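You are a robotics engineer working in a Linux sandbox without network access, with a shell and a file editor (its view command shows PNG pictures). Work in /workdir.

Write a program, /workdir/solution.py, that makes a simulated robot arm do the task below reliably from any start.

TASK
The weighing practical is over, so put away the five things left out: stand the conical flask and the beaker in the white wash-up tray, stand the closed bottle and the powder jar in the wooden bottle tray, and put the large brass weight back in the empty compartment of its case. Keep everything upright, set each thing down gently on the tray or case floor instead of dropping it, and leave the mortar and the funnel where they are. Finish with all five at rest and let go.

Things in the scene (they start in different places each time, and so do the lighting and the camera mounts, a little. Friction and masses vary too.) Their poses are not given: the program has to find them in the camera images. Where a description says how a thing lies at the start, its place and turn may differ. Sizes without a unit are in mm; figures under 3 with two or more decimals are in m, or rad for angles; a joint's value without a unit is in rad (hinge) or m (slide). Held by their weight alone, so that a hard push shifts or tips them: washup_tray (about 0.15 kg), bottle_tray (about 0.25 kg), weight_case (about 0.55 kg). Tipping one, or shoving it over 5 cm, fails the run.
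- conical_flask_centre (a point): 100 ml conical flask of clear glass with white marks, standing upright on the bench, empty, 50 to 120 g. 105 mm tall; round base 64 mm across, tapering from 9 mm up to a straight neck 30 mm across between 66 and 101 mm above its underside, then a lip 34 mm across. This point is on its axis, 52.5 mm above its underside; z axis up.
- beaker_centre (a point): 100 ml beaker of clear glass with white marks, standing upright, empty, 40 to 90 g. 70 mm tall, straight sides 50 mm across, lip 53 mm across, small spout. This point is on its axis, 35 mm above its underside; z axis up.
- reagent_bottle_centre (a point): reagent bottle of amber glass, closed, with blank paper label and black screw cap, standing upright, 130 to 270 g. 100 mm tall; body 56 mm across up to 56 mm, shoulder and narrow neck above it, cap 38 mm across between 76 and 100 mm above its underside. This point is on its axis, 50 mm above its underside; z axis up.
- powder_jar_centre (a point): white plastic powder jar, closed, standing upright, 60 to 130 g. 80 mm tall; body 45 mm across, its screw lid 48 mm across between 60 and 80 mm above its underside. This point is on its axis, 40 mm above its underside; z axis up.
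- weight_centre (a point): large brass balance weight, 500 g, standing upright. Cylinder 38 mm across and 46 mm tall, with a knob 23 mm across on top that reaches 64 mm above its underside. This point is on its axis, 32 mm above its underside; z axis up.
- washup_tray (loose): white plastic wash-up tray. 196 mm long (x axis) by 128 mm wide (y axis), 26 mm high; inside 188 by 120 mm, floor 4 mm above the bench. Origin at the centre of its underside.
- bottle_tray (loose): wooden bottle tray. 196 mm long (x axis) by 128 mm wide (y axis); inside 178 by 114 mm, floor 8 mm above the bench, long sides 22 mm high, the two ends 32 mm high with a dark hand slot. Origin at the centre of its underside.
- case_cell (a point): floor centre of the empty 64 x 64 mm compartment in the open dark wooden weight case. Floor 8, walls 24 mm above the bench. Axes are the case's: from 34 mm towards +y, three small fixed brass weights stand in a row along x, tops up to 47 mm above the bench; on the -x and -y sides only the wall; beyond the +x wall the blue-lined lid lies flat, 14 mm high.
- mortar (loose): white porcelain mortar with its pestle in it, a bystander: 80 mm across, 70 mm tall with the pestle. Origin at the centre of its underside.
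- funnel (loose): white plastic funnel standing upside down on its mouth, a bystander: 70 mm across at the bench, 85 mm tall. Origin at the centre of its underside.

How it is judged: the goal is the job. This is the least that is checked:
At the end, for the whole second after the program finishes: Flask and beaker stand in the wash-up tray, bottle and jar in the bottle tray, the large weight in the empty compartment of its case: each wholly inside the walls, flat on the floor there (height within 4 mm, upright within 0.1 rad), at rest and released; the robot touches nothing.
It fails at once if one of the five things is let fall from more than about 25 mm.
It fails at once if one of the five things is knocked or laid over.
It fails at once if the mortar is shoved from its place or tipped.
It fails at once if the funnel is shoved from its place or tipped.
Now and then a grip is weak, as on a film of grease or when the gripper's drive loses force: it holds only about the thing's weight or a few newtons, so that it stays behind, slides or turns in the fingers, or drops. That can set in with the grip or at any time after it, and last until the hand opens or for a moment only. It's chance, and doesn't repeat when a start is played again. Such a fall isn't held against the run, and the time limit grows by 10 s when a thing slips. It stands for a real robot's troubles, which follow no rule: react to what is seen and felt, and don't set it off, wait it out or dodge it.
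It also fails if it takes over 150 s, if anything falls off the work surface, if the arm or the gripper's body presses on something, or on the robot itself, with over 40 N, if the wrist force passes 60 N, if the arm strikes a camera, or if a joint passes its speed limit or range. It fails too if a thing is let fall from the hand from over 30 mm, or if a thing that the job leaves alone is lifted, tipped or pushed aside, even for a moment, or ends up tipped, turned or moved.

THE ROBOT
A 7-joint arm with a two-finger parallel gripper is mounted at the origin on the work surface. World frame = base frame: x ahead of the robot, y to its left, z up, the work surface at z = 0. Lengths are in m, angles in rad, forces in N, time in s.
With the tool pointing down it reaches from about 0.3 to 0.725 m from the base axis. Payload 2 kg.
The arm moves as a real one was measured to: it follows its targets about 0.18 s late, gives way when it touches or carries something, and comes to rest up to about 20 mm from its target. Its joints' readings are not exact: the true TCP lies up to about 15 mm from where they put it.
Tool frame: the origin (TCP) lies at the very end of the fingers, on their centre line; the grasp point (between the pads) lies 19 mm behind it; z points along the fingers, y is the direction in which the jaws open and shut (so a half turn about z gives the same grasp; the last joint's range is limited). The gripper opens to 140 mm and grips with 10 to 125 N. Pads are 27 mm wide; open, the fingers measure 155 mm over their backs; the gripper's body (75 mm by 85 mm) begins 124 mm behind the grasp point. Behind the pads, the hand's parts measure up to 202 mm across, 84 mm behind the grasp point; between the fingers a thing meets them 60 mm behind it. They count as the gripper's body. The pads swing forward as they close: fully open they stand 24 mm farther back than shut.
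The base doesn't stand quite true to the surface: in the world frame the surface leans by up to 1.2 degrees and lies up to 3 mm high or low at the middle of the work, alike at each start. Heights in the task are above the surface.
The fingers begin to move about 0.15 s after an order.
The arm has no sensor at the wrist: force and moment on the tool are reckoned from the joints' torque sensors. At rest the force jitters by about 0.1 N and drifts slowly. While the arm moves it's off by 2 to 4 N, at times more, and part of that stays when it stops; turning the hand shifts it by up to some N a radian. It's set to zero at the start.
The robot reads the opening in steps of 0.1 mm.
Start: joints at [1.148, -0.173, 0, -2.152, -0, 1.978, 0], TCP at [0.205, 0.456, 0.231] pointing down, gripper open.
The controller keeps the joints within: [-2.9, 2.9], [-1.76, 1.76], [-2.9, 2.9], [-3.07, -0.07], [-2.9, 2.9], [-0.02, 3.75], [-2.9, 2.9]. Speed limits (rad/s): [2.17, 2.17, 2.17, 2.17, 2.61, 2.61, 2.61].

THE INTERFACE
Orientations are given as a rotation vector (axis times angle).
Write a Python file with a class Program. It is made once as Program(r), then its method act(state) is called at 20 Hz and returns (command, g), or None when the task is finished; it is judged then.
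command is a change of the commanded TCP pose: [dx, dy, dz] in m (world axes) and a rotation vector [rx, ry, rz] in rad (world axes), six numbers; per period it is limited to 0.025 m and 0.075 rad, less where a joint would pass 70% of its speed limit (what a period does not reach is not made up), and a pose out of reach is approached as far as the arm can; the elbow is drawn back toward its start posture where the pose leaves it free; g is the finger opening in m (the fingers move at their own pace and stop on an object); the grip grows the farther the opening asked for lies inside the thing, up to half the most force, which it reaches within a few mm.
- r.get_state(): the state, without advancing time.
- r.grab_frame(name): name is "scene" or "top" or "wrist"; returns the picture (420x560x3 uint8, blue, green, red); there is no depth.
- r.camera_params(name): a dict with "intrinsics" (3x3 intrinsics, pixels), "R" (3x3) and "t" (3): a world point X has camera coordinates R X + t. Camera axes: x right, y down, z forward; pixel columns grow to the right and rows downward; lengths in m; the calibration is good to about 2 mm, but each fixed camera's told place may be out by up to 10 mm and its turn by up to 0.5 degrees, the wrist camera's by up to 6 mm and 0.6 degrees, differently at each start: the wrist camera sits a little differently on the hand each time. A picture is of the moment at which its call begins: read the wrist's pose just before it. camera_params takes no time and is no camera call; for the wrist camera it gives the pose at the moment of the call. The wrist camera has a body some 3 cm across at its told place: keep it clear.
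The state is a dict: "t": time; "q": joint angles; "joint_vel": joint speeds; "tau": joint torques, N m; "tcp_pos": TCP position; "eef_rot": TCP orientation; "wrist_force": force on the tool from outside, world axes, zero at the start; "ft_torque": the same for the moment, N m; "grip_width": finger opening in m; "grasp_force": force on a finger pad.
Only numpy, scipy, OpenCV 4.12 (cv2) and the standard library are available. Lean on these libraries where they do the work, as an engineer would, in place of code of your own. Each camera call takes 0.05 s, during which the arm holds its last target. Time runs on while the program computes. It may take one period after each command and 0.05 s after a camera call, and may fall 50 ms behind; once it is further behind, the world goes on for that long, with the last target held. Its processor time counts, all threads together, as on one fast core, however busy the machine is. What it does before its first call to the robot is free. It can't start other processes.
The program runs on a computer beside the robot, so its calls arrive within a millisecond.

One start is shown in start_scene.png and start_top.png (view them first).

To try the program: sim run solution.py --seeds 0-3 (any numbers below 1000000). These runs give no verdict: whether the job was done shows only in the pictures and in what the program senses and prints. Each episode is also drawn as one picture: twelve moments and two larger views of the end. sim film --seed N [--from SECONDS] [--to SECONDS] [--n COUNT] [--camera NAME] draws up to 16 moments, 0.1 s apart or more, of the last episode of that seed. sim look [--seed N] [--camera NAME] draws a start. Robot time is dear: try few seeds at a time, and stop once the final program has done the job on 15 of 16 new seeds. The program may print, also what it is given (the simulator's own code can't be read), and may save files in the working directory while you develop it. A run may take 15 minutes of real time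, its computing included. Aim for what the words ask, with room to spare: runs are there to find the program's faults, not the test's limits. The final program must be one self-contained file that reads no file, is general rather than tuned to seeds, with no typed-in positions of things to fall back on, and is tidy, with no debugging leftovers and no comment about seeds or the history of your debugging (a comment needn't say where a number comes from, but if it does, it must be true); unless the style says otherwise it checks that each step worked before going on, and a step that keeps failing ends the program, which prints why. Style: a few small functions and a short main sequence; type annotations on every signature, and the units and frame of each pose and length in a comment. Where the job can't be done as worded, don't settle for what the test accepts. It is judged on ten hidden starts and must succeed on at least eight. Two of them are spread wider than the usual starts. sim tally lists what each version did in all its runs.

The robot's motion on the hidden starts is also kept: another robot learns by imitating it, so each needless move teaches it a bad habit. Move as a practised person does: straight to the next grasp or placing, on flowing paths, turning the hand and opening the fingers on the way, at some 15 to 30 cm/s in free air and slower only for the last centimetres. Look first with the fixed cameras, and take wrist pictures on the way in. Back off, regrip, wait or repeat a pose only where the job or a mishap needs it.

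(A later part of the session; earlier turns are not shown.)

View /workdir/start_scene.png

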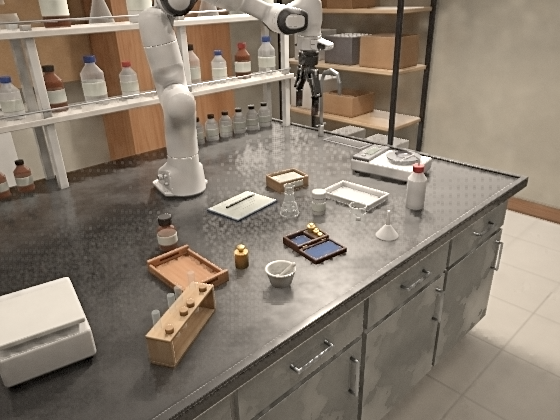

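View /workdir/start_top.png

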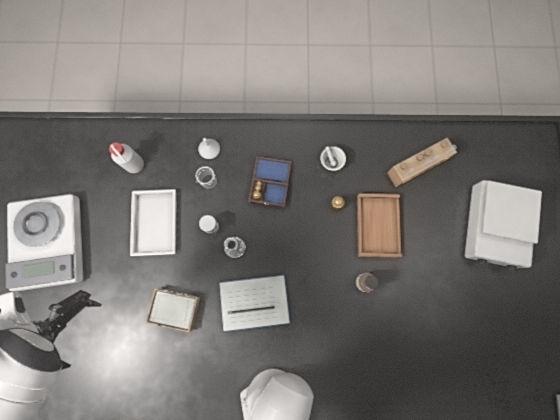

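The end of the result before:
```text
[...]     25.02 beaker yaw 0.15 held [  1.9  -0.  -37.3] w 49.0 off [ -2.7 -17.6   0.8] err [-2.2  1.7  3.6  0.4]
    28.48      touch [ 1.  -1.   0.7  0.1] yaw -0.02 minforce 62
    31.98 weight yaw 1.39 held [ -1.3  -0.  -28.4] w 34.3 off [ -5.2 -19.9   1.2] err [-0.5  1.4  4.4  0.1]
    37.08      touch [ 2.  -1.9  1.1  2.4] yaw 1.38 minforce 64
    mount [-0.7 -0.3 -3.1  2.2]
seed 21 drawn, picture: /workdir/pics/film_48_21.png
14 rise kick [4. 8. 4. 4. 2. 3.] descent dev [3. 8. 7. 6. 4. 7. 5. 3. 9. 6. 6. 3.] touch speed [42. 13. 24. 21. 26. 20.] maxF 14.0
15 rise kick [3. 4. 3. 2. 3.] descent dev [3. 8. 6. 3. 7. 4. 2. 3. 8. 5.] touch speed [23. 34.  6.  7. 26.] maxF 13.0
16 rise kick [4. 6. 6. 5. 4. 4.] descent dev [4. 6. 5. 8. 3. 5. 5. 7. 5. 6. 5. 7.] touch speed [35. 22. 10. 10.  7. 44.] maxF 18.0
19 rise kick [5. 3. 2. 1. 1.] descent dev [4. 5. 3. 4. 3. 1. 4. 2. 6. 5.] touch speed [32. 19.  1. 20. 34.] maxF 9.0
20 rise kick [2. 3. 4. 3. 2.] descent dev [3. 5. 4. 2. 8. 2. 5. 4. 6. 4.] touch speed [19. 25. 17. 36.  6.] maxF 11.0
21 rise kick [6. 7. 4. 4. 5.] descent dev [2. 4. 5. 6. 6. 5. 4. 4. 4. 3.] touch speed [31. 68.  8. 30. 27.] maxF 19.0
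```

```bash
cd /workdir && python3 show.py 21 st 7.0 8.6; python3 show.py 21 st 13.0 14.4; cat show.py
```

View /workdir/m3.png

```text
7.03 [ 646.6 -117.4  109.8  151.1   -3.2   -3.5] trim [ 2.2  2.5  4.1  6.6 13.3  7.6] togo [  2.6  -3.8 -87.1] F [ 0.8 -1.   0.5] g 34.0 w 45.7 f 61.8
7.08 [ 646.7 -118.4  107.3  149.8   -2.1   -0.9] trim [ 2.7  2.1  4.6  6.5 13.4  7.3] togo [  2.5  -2.8 -84.6] F [ 1.1 -1.9  0.3] g 34.0 w 45.7 f 61.8
7.12 [ 646.4 -118.9  104.6  149.3   -0.8    2.5] trim [ 3.3  1.7  5.2  6.4 13.3  6.3] togo [  2.9  -2.3 -81.9] F [ 2.1 -1.7  1.3] g 34.0 w 45.7 f 61.8
7.17 [ 645.4 -118.6   98.   149.8    2.2    9.1] trim [ 4.2  1.2  6.3  6.1 12.6  4.1] togo [  3.5  -2.3 -75.9] F [ 2.3 -1.2  1.1] g 34.0 w 45.7 f 61.8
7.28 [ 645.7 -118.3   94.3  150.2    3.2   10.5] trim [ 4.8  0.7  7.2  5.7 11.9  2.1] togo [  3.3  -2.6 -72.1] F [ 2.5 -0.9 -0.2] g 34.0 w 45.7 f 61.8
7.33 [ 646.  -118.2   90.5  150.5    3.7   11.5] trim [ 5.2  0.2  7.9  5.3 11.3  0.4] togo [  2.9  -2.7 -68.3] F [ 2.3 -1.2 -0.7] g 34.0 w 45.7 f 61.8
7.38 [ 646.7 -118.2   86.9  150.7    3.8   11.6] trim [ 5.4 -0.2  8.5  4.9 10.8 -1.1] togo [  2.3  -2.7 -64.8] F [ 2.  -1.7  0. ] g 34.0 w 45.7 f 61.8
7.42 [ 647.7 -118.3   83.5  150.9    3.7   10.5] trim [ 5.4 -0.6  8.9  4.5 10.4 -2.3] togo [  1.3  -2.6 -61.4] F [ 2.5 -1.5  0.3] g 34.0 w 45.7 f 61.8
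7.47 [ 648.9 -118.5   80.2  150.9    3.6    8.7] trim [ 5.3 -0.9  9.   4.2 10.  -3. ] togo [  0.   -2.4 -58.1] F [ 2.4 -1.8 -0.6] g 34.0 w 45.7 f 61.8
7.53 [ 650.1 -118.8   77.1  150.8    3.6    6.7] trim [ 4.9 -1.1  8.9  3.8  9.5 -3.5] togo [ -1.2  -2.2 -55. ] F [ 2.1 -1.9  0.3] g 34.0 w 45.7 f 61.8
7.58 [ 651.2 -119.2   74.1  150.4    3.7    4.9] trim [ 4.4 -1.3  8.5  3.6  9.  -3.8] togo [ -2.2  -1.8 -52. ] F [ 2.3 -1.9  0.6] g 34.0 w 45.7 f 61.8
7.62 [ 652.1 -119.6   71.3  149.8    3.8    3.3] trim [ 3.9 -1.4  7.9  3.5  8.5 -3.9] togo [ -3.1  -1.3 -49.2] F [ 2.1 -1.6  0.5] g 34.0 w 45.7 f 61.8
7.67 [ 652.7 -120.2   68.9  148.9    4.1    1.9] trim [ 3.3 -1.4  7.2  3.5  7.9 -4. ] togo [ -3.8  -0.7 -46.7] F [ 2.3 -1.4  0.4] g 34.0 w 45.7 f 61.8
7.72 [ 653.1 -120.8   66.7  148.     4.5    0.7] trim [ 2.7 -1.3  6.5  3.7  7.2 -3.9] togo [ -4.1  -0.1 -44.6] F [ 2.  -1.5  0.9] g 34.0 w 45.7 f 61.8
7.78 [ 653.3 -121.1   64.8  147.1    5.1   -0.6] trim [ 2.1 -1.2  5.9  4.   6.4 -3.6] togo [ -4.3   0.2 -42.7] F [ 2.3 -1.2  0.8] g 34.0 w 45.7 f 61.8
7.83 [ 653.2 -121.3   63.   146.3    6.    -1.6] trim [ 1.5 -1.1  5.3  4.4  5.5 -3.2] togo [ -4.3   0.4 -40.9] F [ 2.4 -1.   1. ] g 34.0 w 45.7 f 61.8
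7.88 [ 653.  -121.2   61.4  145.8    7.    -2.4] trim [ 1.  -1.1  4.8  4.8  4.4 -2.7] togo [ -4.1   0.3 -39.2] F [ 2.4 -0.9  1.1] g 34.0 w 45.7 f 61.8
7.92 [ 652.7 -120.9   59.7  145.5    8.2   -3. ] trim [ 0.6 -1.1  4.4  5.2  3.1 -2.2] togo [ -3.7   0.  -37.6] F [ 2.5 -0.9  0.6] g 34.0 w 45.7 f 61.8
7.97 [ 652.2 -120.4   58.1  145.4    9.5   -3.4] trim [ 0.2 -1.3  4.1  5.5  1.6 -1.7] togo [ -3.3  -0.5 -36. ] F [ 2.3 -0.7 -0. ] g 34.0 w 45.7 f 61.8
8.03 [ 651.8 -119.8   56.6  145.6   10.8   -3.8] trim [-0.  -1.5  3.8  5.8 -0.  -1.2] togo [ -2.9  -1.1 -34.5] F [ 2.1 -1.   0.3] g 34.0 w 45.7 f 61.8
8.07 [ 652.3 -119.6   56.1  146.4   10.9   -5.8] trim [-0.5 -1.8  3.3  5.9 -1.5 -0.1] togo [0. 0. 0.] F [ 1.1 -1.4  4.9] g 70.0 w 45.7 f 62.1
8.12 [ 652.4 -119.5   56.   147.9   10.4   -5.8] trim [-1.  -2.   2.5  5.7 -2.8  0.7] togo [-0.  -0.   0.1] F [ 0.5 -0.9  6.5] g 70.0 w 45.7 f 62.2
8.18 [ 652.4 -119.5   56.   149.6    9.8   -5.7] trim [-1.5 -2.1  1.7  5.1 -3.9  1.5] togo [-0.1 -0.1  0. ] F [ 0.8 -0.7  5.5] g 70.0 w 45.7 f 62.3
8.22 [ 652.4 -119.6   56.2  152.3    8.2   -5.4] trim [-1.8 -2.2  0.9  4.  -4.7  2.1] togo [-0.   0.1 -0.1] F [ 1.2 -0.8  2.8] g 70.0 w 45.7 f 62.0
8.28 [ 652.2 -119.6   56.   154.9    6.4   -4.6] trim [-1.8 -2.2  0.6  2.5 -5.2  2.6] togo [-162.9    2.5   78.2] F [ 1.9 -1.1  0.4] g 70.0 w 55.6 f 0.0
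8.32 [ 652.1 -119.5   55.9  156.6    4.8   -3.9] trim [-1.8 -2.2  0.7  0.8 -5.5  2.9] togo [-162.8    2.3   78.4] F [ 1.6 -1.2  1.1] g 70.0 w 67.7 f 0.0
8.38 [ 652.  -119.4   55.7  157.3    3.5   -3.2] trim [-1.6 -2.3  1.  -0.8 -5.7  3.2] togo [-162.7    2.2   78.5] F [ 1.7 -1.1  0.5] g 70.0 w 70.0 f 0.0
8.43 [ 651.9 -119.6   55.6  157.4    1.4   -2.4] trim [-1.4 -2.2  1.3 -2.3 -5.6  3.4] togo [-162.5    2.5   78.6] F [ 1.7 -0.9  0.5] g 70.0 w 70.0 f 0.0
8.47 [ 651.7 -120.4   55.7  156.8   -2.    -1.6] trim [-1.3 -2.   1.5 -3.5 -4.8  3.5] togo [-162.3    3.3   78.6] F [ 1.5 -1.1  0.2] g 70.0 w 70.0 f 0.0
8.53 [ 651.6 -121.5   56.4  155.4   -5.6   -0.6] trim [-1.2 -1.5  1.6 -4.4 -3.5  3.4] togo [-162.2    4.3   77.8] F [ 1.8 -0.7 -0.6] g 70.0 w 70.0 f 0.0
8.57 [ 651.5 -122.4   58.6  153.5   -8.3    0.8] trim [-1.1 -1.   1.5 -5.  -1.8  3. ] togo [-162.2    5.3   75.7] F [ 1.2 -1.3 -1.4] g 70.0 w 70.0 f 0.0
13.03 [ 715.4 -138.6  152.1    3.6   -7.     2.5] trim [ 3.1  0.4 10.2 -1.8 15.1  2. ] togo [   5.1    4.1 -102. ] F [ 0.8 -0.4 -1.2] g 24.0 w 35.0 f 63.2
13.07 [ 716.  -138.5  148.     3.8   -6.2    6.1] trim [ 4.1  0.8 11.6 -2.9 15.8  0.5] togo [  4.5   4.1 -97.9] F [ 1.1 -1.4 -1. ] g 24.0 w 35.0 f 63.2
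13.12 [ 716.  -138.4  144.1    4.1   -5.3   10. ] trim [ 5.1  1.  12.9 -4.  16.3 -1.7] togo [  4.5   3.9 -94. ] F [ 1.1 -1.2 -1. ] g 24.0 w 35.0 f 63.2
13.18 [ 716.6 -137.6  136.8    5.1   -3.7   14.3] trim [ 6.   1.3 13.9 -5.4 16.7 -4.5] togo [  3.    3.7 -87.2] F [ 0.5 -1.2 -1.3] g 24.0 w 35.0 f 63.2
13.28 [ 717.7 -137.3  133.2    5.3   -3.4   13.7] trim [ 6.4  1.5 14.6 -6.8 17.2 -6.6] togo [  1.9   3.3 -83.7] F [-0.3 -1.4 -1.5] g 24.0 w 35.0 f 63.2
13.32 [ 718.8 -137.   129.9    5.5   -3.2   12.9] trim [ 6.6  1.8 14.8 -8.1 17.6 -8.3] togo [  0.8   3.1 -80.4] F [ 0.3 -0.8 -1.9] g 24.0 w 35.0 f 63.2
13.38 [ 720.1 -136.8  126.8    5.3   -3.2   11.4] trim [ 6.5  2.  14.9 -9.2 18.1 -9.5] togo [ -0.5   2.8 -77.2] F [ 0.5 -1.  -1.5] g 24.0 w 35.0 f 63.2
13.43 [ 723.2 -136.6  119.6    4.5   -3.6    5.2] trim [  5.7   2.3  14.7 -10.3  18.7  -9.6] togo [ -4.2   3.2 -70.3] F [ 0.9 -0.3 -1.2] g 24.0 w 35.0 f 63.2
13.53 [ 724.2 -136.4  115.1    4.    -3.6    2.4] trim [  4.9   2.6  14.5 -11.4  19.3  -9.4] togo [ -5.2   3.  -65.8] F [ 1.4 -1.1 -1.7] g 24.0 w 35.0 f 63.2
13.57 [ 724.4 -136.2  110.4    3.5   -3.4    1.7] trim [  4.2   2.9  14.2 -12.2  19.7  -9.5] togo [ -5.5   2.8 -61.1] F [ 2.3 -1.5 -1. ] g 24.0 w 35.0 f 63.2
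13.62 [ 724.3 -136.1  105.9    2.8   -3.2    1.6] trim [  3.7   3.1  14.1 -13.   20.1  -9.7] togo [ -5.3   2.7 -56.6] F [ 2.8 -1.2 -1.1] g 24.0 w 35.0 f 63.2
13.68 [ 724.  -135.9  101.5    2.1   -3.     1.2] trim [  3.2   3.3  13.9 -13.5  20.4 -10. ] togo [ -5.    2.5 -52.2] F [ 2.7 -1.6 -1.6] g 24.0 w 35.0 f 63.2
13.72 [ 723.5 -135.7   97.3    1.2   -2.7    0.9] trim [  2.9   3.5  13.7 -13.9  20.7 -10.1] togo [ -4.5   2.3 -48. ] F [ 2.9 -1.1 -2.3] g 24.0 w 35.0 f 63.2
13.78 [ 722.8 -135.5   93.2    0.3   -2.5    0.7] trim [  2.5   3.7  13.4 -14.2  21.  -10.1] togo [ -3.9   2.1 -43.9] F [ 2.6 -1.6 -2.2] g 24.0 w 35.0 f 63.2
13.82 [ 722.1 -135.3   89.6   -0.3   -2.1    0.6] trim [  2.3   3.9  12.9 -14.5  21.2 -10.1] togo [ -3.2   1.9 -40.3] F [ 2.  -2.2 -2.2] g 24.0 w 35.0 f 63.2
13.88 [ 721.4 -135.    86.4   -0.7   -1.8    0.7] trim [  2.1   4.1  12.2 -14.8  21.4 -10.2] togo [ -2.5   1.6 -37.1] F [ 1.6 -2.4 -1.6] g 24.0 w 35.0 f 63.2
13.93 [ 721.  -134.7   84.    -0.9   -1.4    0.2] trim [  1.9   4.2  11.5 -15.1  21.5 -10.2] togo [0. 0. 0.] F [-1.2  0.7 18.9] g 60.0 w 35.1 f 65.9
13.97 [ 722.1 -134.4   84.2   -1.1   -1.2   -3. ] trim [  1.4   4.3  10.3 -15.3  21.6  -9.4] togo [-1.  -0.3 -0.2] F [ 2.6 -2.   0.1] g 60.0 w 35.0 f 63.3
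14.03 [ 722.6 -134.3   84.1   -1.4   -1.2   -4.7] trim [  0.8   4.4   8.9 -15.5  21.8  -8.4] togo [-1.6 -0.4 -0.1] F [ 1.7 -2.6  2.1] g 60.0 w 35.1 f 63.6
14.07 [ 722.6 -134.4   84.4   -1.6   -1.2   -5. ] trim [  0.3   4.4   7.8 -15.6  21.9  -7.5] togo [-1.6 -0.3 -0.4] F [ 2.  -2.7 -1.3] g 60.0 w 35.0 f 63.2
14.12 [ 722.6 -134.5   84.4   -1.8   -0.9   -5.1] trim [  0.    4.5   7.3 -15.5  22.   -6.8] togo [-101.3  238.8   56.4] F [ 1.9 -2.4  0.4] g 60.0 w 45.0 f 0.0
14.18 [ 722.7 -134.7   84.7   -2.2   -0.7   -5.6] trim [ -0.2   4.5   7.2 -15.3  22.1  -6.1] togo [-101.4  239.    56. ] F [ 2.1 -2.   0.7] g 60.0 w 57.4 f 0.0
14.22 [ 722.8 -134.9   85.1   -2.6   -0.5   -6.1] trim [ -0.3   4.6   7.3 -14.9  22.1  -5.3] togo [-101.5  239.2   55.6] F [ 2.2 -2.1  0.6] g 60.0 w 59.9 f 0.0
14.28 [ 722.9 -135.1   85.6   -2.8   -0.2   -6.8] trim [ -0.6   4.6   7.3 -14.6  22.1  -4.3] togo [-101.6  239.3   55.2] F [ 2.  -2.1  0.2] g 60.0 w 60.0 f 0.0
14.32 [ 722.8 -135.2   86.4   -3.1    0.    -6.8] trim [ -0.8   4.7   7.  -14.2  22.   -3.3] togo [-101.5  239.4   54.4] F [ 1.8 -2.3 -0.6] g 60.0 w 60.0 f 0.0
14.38 [ 722.4 -135.1   88.    -3.2    0.3   -6.2] trim [ -0.9   4.7   6.4 -13.9  21.9  -2.6] togo [-101.1  239.4   52.7] F [ 2.  -1.8 -1.1] g 60.0 w 60.0 f 0.0
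from solution import *
import pickle,sys
np.set_printoptions(precision=1,suppress=True,linewidth=200)
L=pickle.load(open('data/r%s.pkl'%sys.argv[1],'rb'))
if sys.argv[2]=='st':
    for st,c,tr,g,m,goal,*_ in L['st']:
        if float(sys.argv[3])<=st['t']<=float(sys.argv[4]): print('%.2f'%st['t'],m*1e3,'trim',tr*1e3,'togo',(goal[:3]-m[:3])*1e3,'F',st['wrist_force'],'g %.1f w %.1f f %.1f'%(g*1e3,st['grip_width']*1e3,st['grasp_force']))
else:
    a,b=(float(sys.argv[3]),float(sys.argv[4])) if len(sys.argv)>3 else (0,999)
    ims=[]
    for t,n,im,K,R,tt,hid,p0,p1,ok,k,dt,ap,c in L['fr']:
        if not a<=t<=b: continue
        print('%.2f'%t,n,ok,k,p1*1e3,'d',(p1-p0)*1e3,'hand',(ap[:3]-p1[:3])*1e3,'%.0fms'%(dt*1e3))
        v=View(im,K,R,tt,hid);u=v.trace(edges_of(n,p1,v.eye),p1)[0];ce=(u.min(0)+u.max(0))/2;h=60 if n in ROUNDS else 130;s=150/h
        im=im.copy();im[cv2.morphologyEx(hid,cv2.MORPH_GRADIENT,np.ones((2,2)))>0]=(0,0,255)
        o=cv2.warpAffine(im,np.array([[s,0,150-s*ce[0]],[0,s,150-s*ce[1]]]),(300,300),flags=cv2.INTER_CUBIC)
        for x in np.rint((u-ce)*s+150).astype(int): cv2.circle(o,tuple(x),1,(0,255,0) if ok else (255,0,255),-1)
        cv2.putText(o,'%.2f'%t,(3,14),0,.5,(0,255,255));ims.append(o)
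    ims=ims[:36]
    while len(ims)%6: ims.append(ims[0]*0)
    cv2.imwrite('m.png',np.vstack([np.hstack(ims[i:i+6]) for i in range(0,len(ims),6)]))
```

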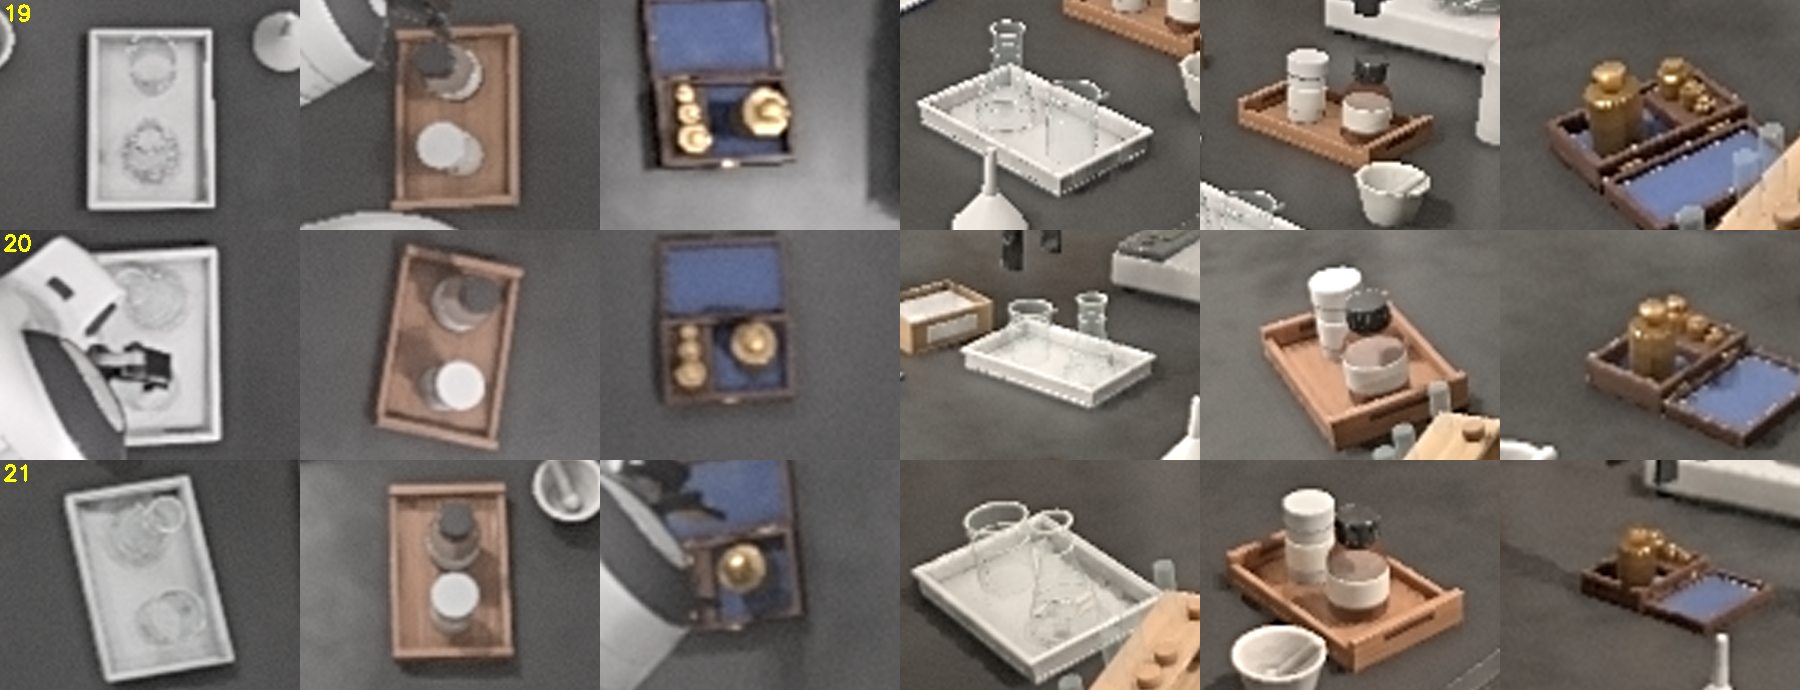

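```bash
cd /workdir && sed -i 's/^        if not a<=t<=b: continue/        if not a<=t<=b: continue\n        if hid.ndim==1: hid=np.unpackbits(hid).reshape(420,560)/; s/h=60 if n in ROUNDS else 130/h=60 if n in ROUNDS else 170/' show.py && python3 show.py 21 fr 3 14.2; cat robust.py replay.py
```

View /workdir/m.png

```text
3.23 jar True 7 [425.9 218.4   4.7   0. ] d [-0.   0.5 -0.3  0. ] hand [-12.8   7.7 122.4] 8ms
3.48 jar True 8 [425.7 218.6   4.1  -0. ] d [-0.2  0.2 -0.5 -0. ] hand [ -3.5  -0.3 101.1] 4ms
6.28 bottle_tray True 1 [ 689.  -124.4    7.2 -179.7] d [ -6.5  -2.8   3.1 -24.5] hand [-99.4  95.8 110.6] 12ms
6.42 bottle_tray True 1 [ 699.3 -131.6   -3.8 -198.2] d [ 10.3  -7.2 -11.  -18.5] hand [-90.   71.9 121.8] 16ms
6.67 bottle_tray True 2 [ 699.5 -131.1   -6.3 -190.8] d [ 0.2  0.5 -2.6  7.4] hand [-72.5  39.  123.4] 12ms
6.92 bottle_tray True 3 [ 699.  -130.5   -7.9 -186.9] d [-0.4  0.6 -1.6  3.9] hand [-55.   16.7 121.1] 12ms
7.17 bottle_tray True 4 [ 698.7 -130.2   -8.4 -184.9] d [-0.3  0.4 -0.5  2. ] hand [-53.   11.3 109.9] 12ms
8.97 bottle True 1 [ 481.5 -111.2    2.     0.2] d [-7.8  5.9  6.7  0.2] hand [159.7 -12.6 113.3] 8ms
9.12 bottle True 2 [ 482.3 -111.5    2.3    0.7] d [ 0.8 -0.3  0.3  0.5] hand [136.  -12.3 126.9] 8ms
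9.38 bottle True 3 [ 482.2 -112.7    2.8    0.7] d [-0.1 -1.2  0.5  0. ] hand [ 85.1  -4.2 132.8] 8ms
9.62 bottle True 4 [ 481.5 -113.4    2.6    0.6] d [-0.7 -0.7 -0.2 -0.1] hand [ 42.    1.9 136.1] 7ms
9.88 bottle True 5 [ 480.9 -113.6    2.5    0.7] d [-0.6 -0.1 -0.1  0.1] hand [ 14.6   3.5 130.9] 8ms
12.43 bottle_tray True 2 [ 700.4 -131.7  -10.2 -179.5] d [ 1.7 -1.6 -1.9  5.4] hand [-74.1   5.7 180.7] 12ms
12.68 bottle_tray True 3 [ 698.3 -131.   -11.3 -179.5] d [-2.   0.7 -1.1 -0. ] hand [-17.3  -0.8 175.7] 12ms
12.93 bottle_tray True 4 [ 696.9 -129.9  -12.  -179.3] d [-1.5  1.1 -0.7  0.2] hand [ 14.5  -7.8 171.1] 12ms
13.18 bottle_tray True 5 [ 696.  -129.3  -12.5 -181.1] d [-0.9  0.6 -0.6 -1.8] hand [ 20.1  -8.7 152.9] 12ms
13.43 bottle_tray True 6 [ 695.3 -128.8  -12.7 -181.8] d [-0.6  0.6 -0.2 -0.7] hand [ 26.4  -7.9 136.2] 12ms
from replay import *
import time
from multiprocessing import Pool
def one(s):
    g=np.random.default_rng(s);L,T=tracks(s);o=[]
    for tr in T:
        n=tr[0][1];R=[];t0=time.process_time()
        for _ in range(5):
            k=Track(n,tr[-1][8]+g.uniform(-1,1,4)*[.018,.018,.011,.045]);[k.update(View(*f[2:7])) for f in tr];R.append([*(k.pose-tr[-1][8])*1e3,k.agreeing])
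        R=np.array(R);sp=np.ptp(R[:,:3],axis=0)
        if sp[:2].max()>2.5 or sp[2]>4 or R[:,4].min()<2 or abs(R[:,:3].mean(0)).max()>4: o.append(f'{s} {tr[0][0]:.1f} {n} spread {sp} mean {R[:,:3].mean(0)} sight {R[:,4]}/{len(tr)} {(time.process_time()-t0)/5/len(tr)*1e3:.0f}ms')
    return o
if __name__=='__main__':
    for o in Pool(4).map(one,[int(a) for a in sys.argv[1:]]): print(*o,sep='\n') if o else 0
from solution import *
import solution,pickle,sys,collections,dataclasses
np.set_printoptions(precision=1,suppress=True,linewidth=200)
def tracks(seed):
    L=pickle.load(open('data/r%s.pkl'%seed,'rb'));T=[]
    for f in L['fr']:
        if not T or T[-1][-1][1]!=f[1] or f[0]-T[-1][-1][0]>2: T.append([])
        T[-1].append(f)
    return L,T
def analyse(seeds,verbose=False,names=None):
    reg=collections.defaultdict(list);Z=[];out={}
    for s in seeds:
        L,T=tracks(s)
        for tr in T:
            n=tr[0][1]
            if names and n not in names: continue
            k=Track(n,tr[0][7].copy());P=[];E=[];ok=[];steps=[]
            for f in tr:
                v=View(*f[2:7]);p=k.pose;ok.append(k.update(v));steps.append(np.linalg.norm((k.pose-p)[:2]))
            for f in tr:
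                v=View(*f[2:7]);q,c,fo=fit_edges(v,edges_of(n,k.pose,v.eye),k.pose,k.pose,np.diag([.02,.02,.02,.05])**2)
                if fo>.35 and c[2,2]<.004**2:P.append(q[:3]);E.append(v.eye)
            if verbose: print(s,'%.1f'%tr[0][0],n,k.pose*1e3,k.agreeing,len(tr),sum(ok),np.array(steps)*1e3,'z',np.array([p[2] for p in P])*1e3)
            if len(P)>1: P=np.array(P);E=np.array(E);reg[n].append(((E-E.mean(0)).ravel(),(P-P.mean(0)).ravel()))
            Z.append((s,n,k.pose));out[s,tr[0][0]]=k
    for n,r in reg.items():
        e,p=map(np.concatenate,zip(*r));sl=e@p/(e@e);print(n,'scale %+.1f%%'%(100*sl),'rms %.1f'%(np.std(p-sl*e)*1e3),end=' | ')
    print()
    if not names:
        N=sorted({z[1] for z in Z});A=np.zeros((len(Z),3*len(seeds)+len(N)))
        for i,(s,n,p) in enumerate(Z): j=seeds.index(s);A[i,3*j:3*j+3]=1,p[0]-.5,p[1];A[i,3*len(seeds)+N.index(n)]=1
        z=np.array([p[2] for _,_,p in Z]);w=np.linalg.solve(A.T@A+1e-3*np.eye(A.shape[1]),A.T@z);b=w[-len(N):]
        print('z bias',dict(zip(N,((b-b.mean())*1e3).round(1).tolist())),'rms %.1f'%(np.std(A@w-z)*1e3),'mean z %.1f'%(z.mean()*1e3))
    return out
if __name__=='__main__': analyse([int(a) for a in sys.argv[1:]],True)
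```

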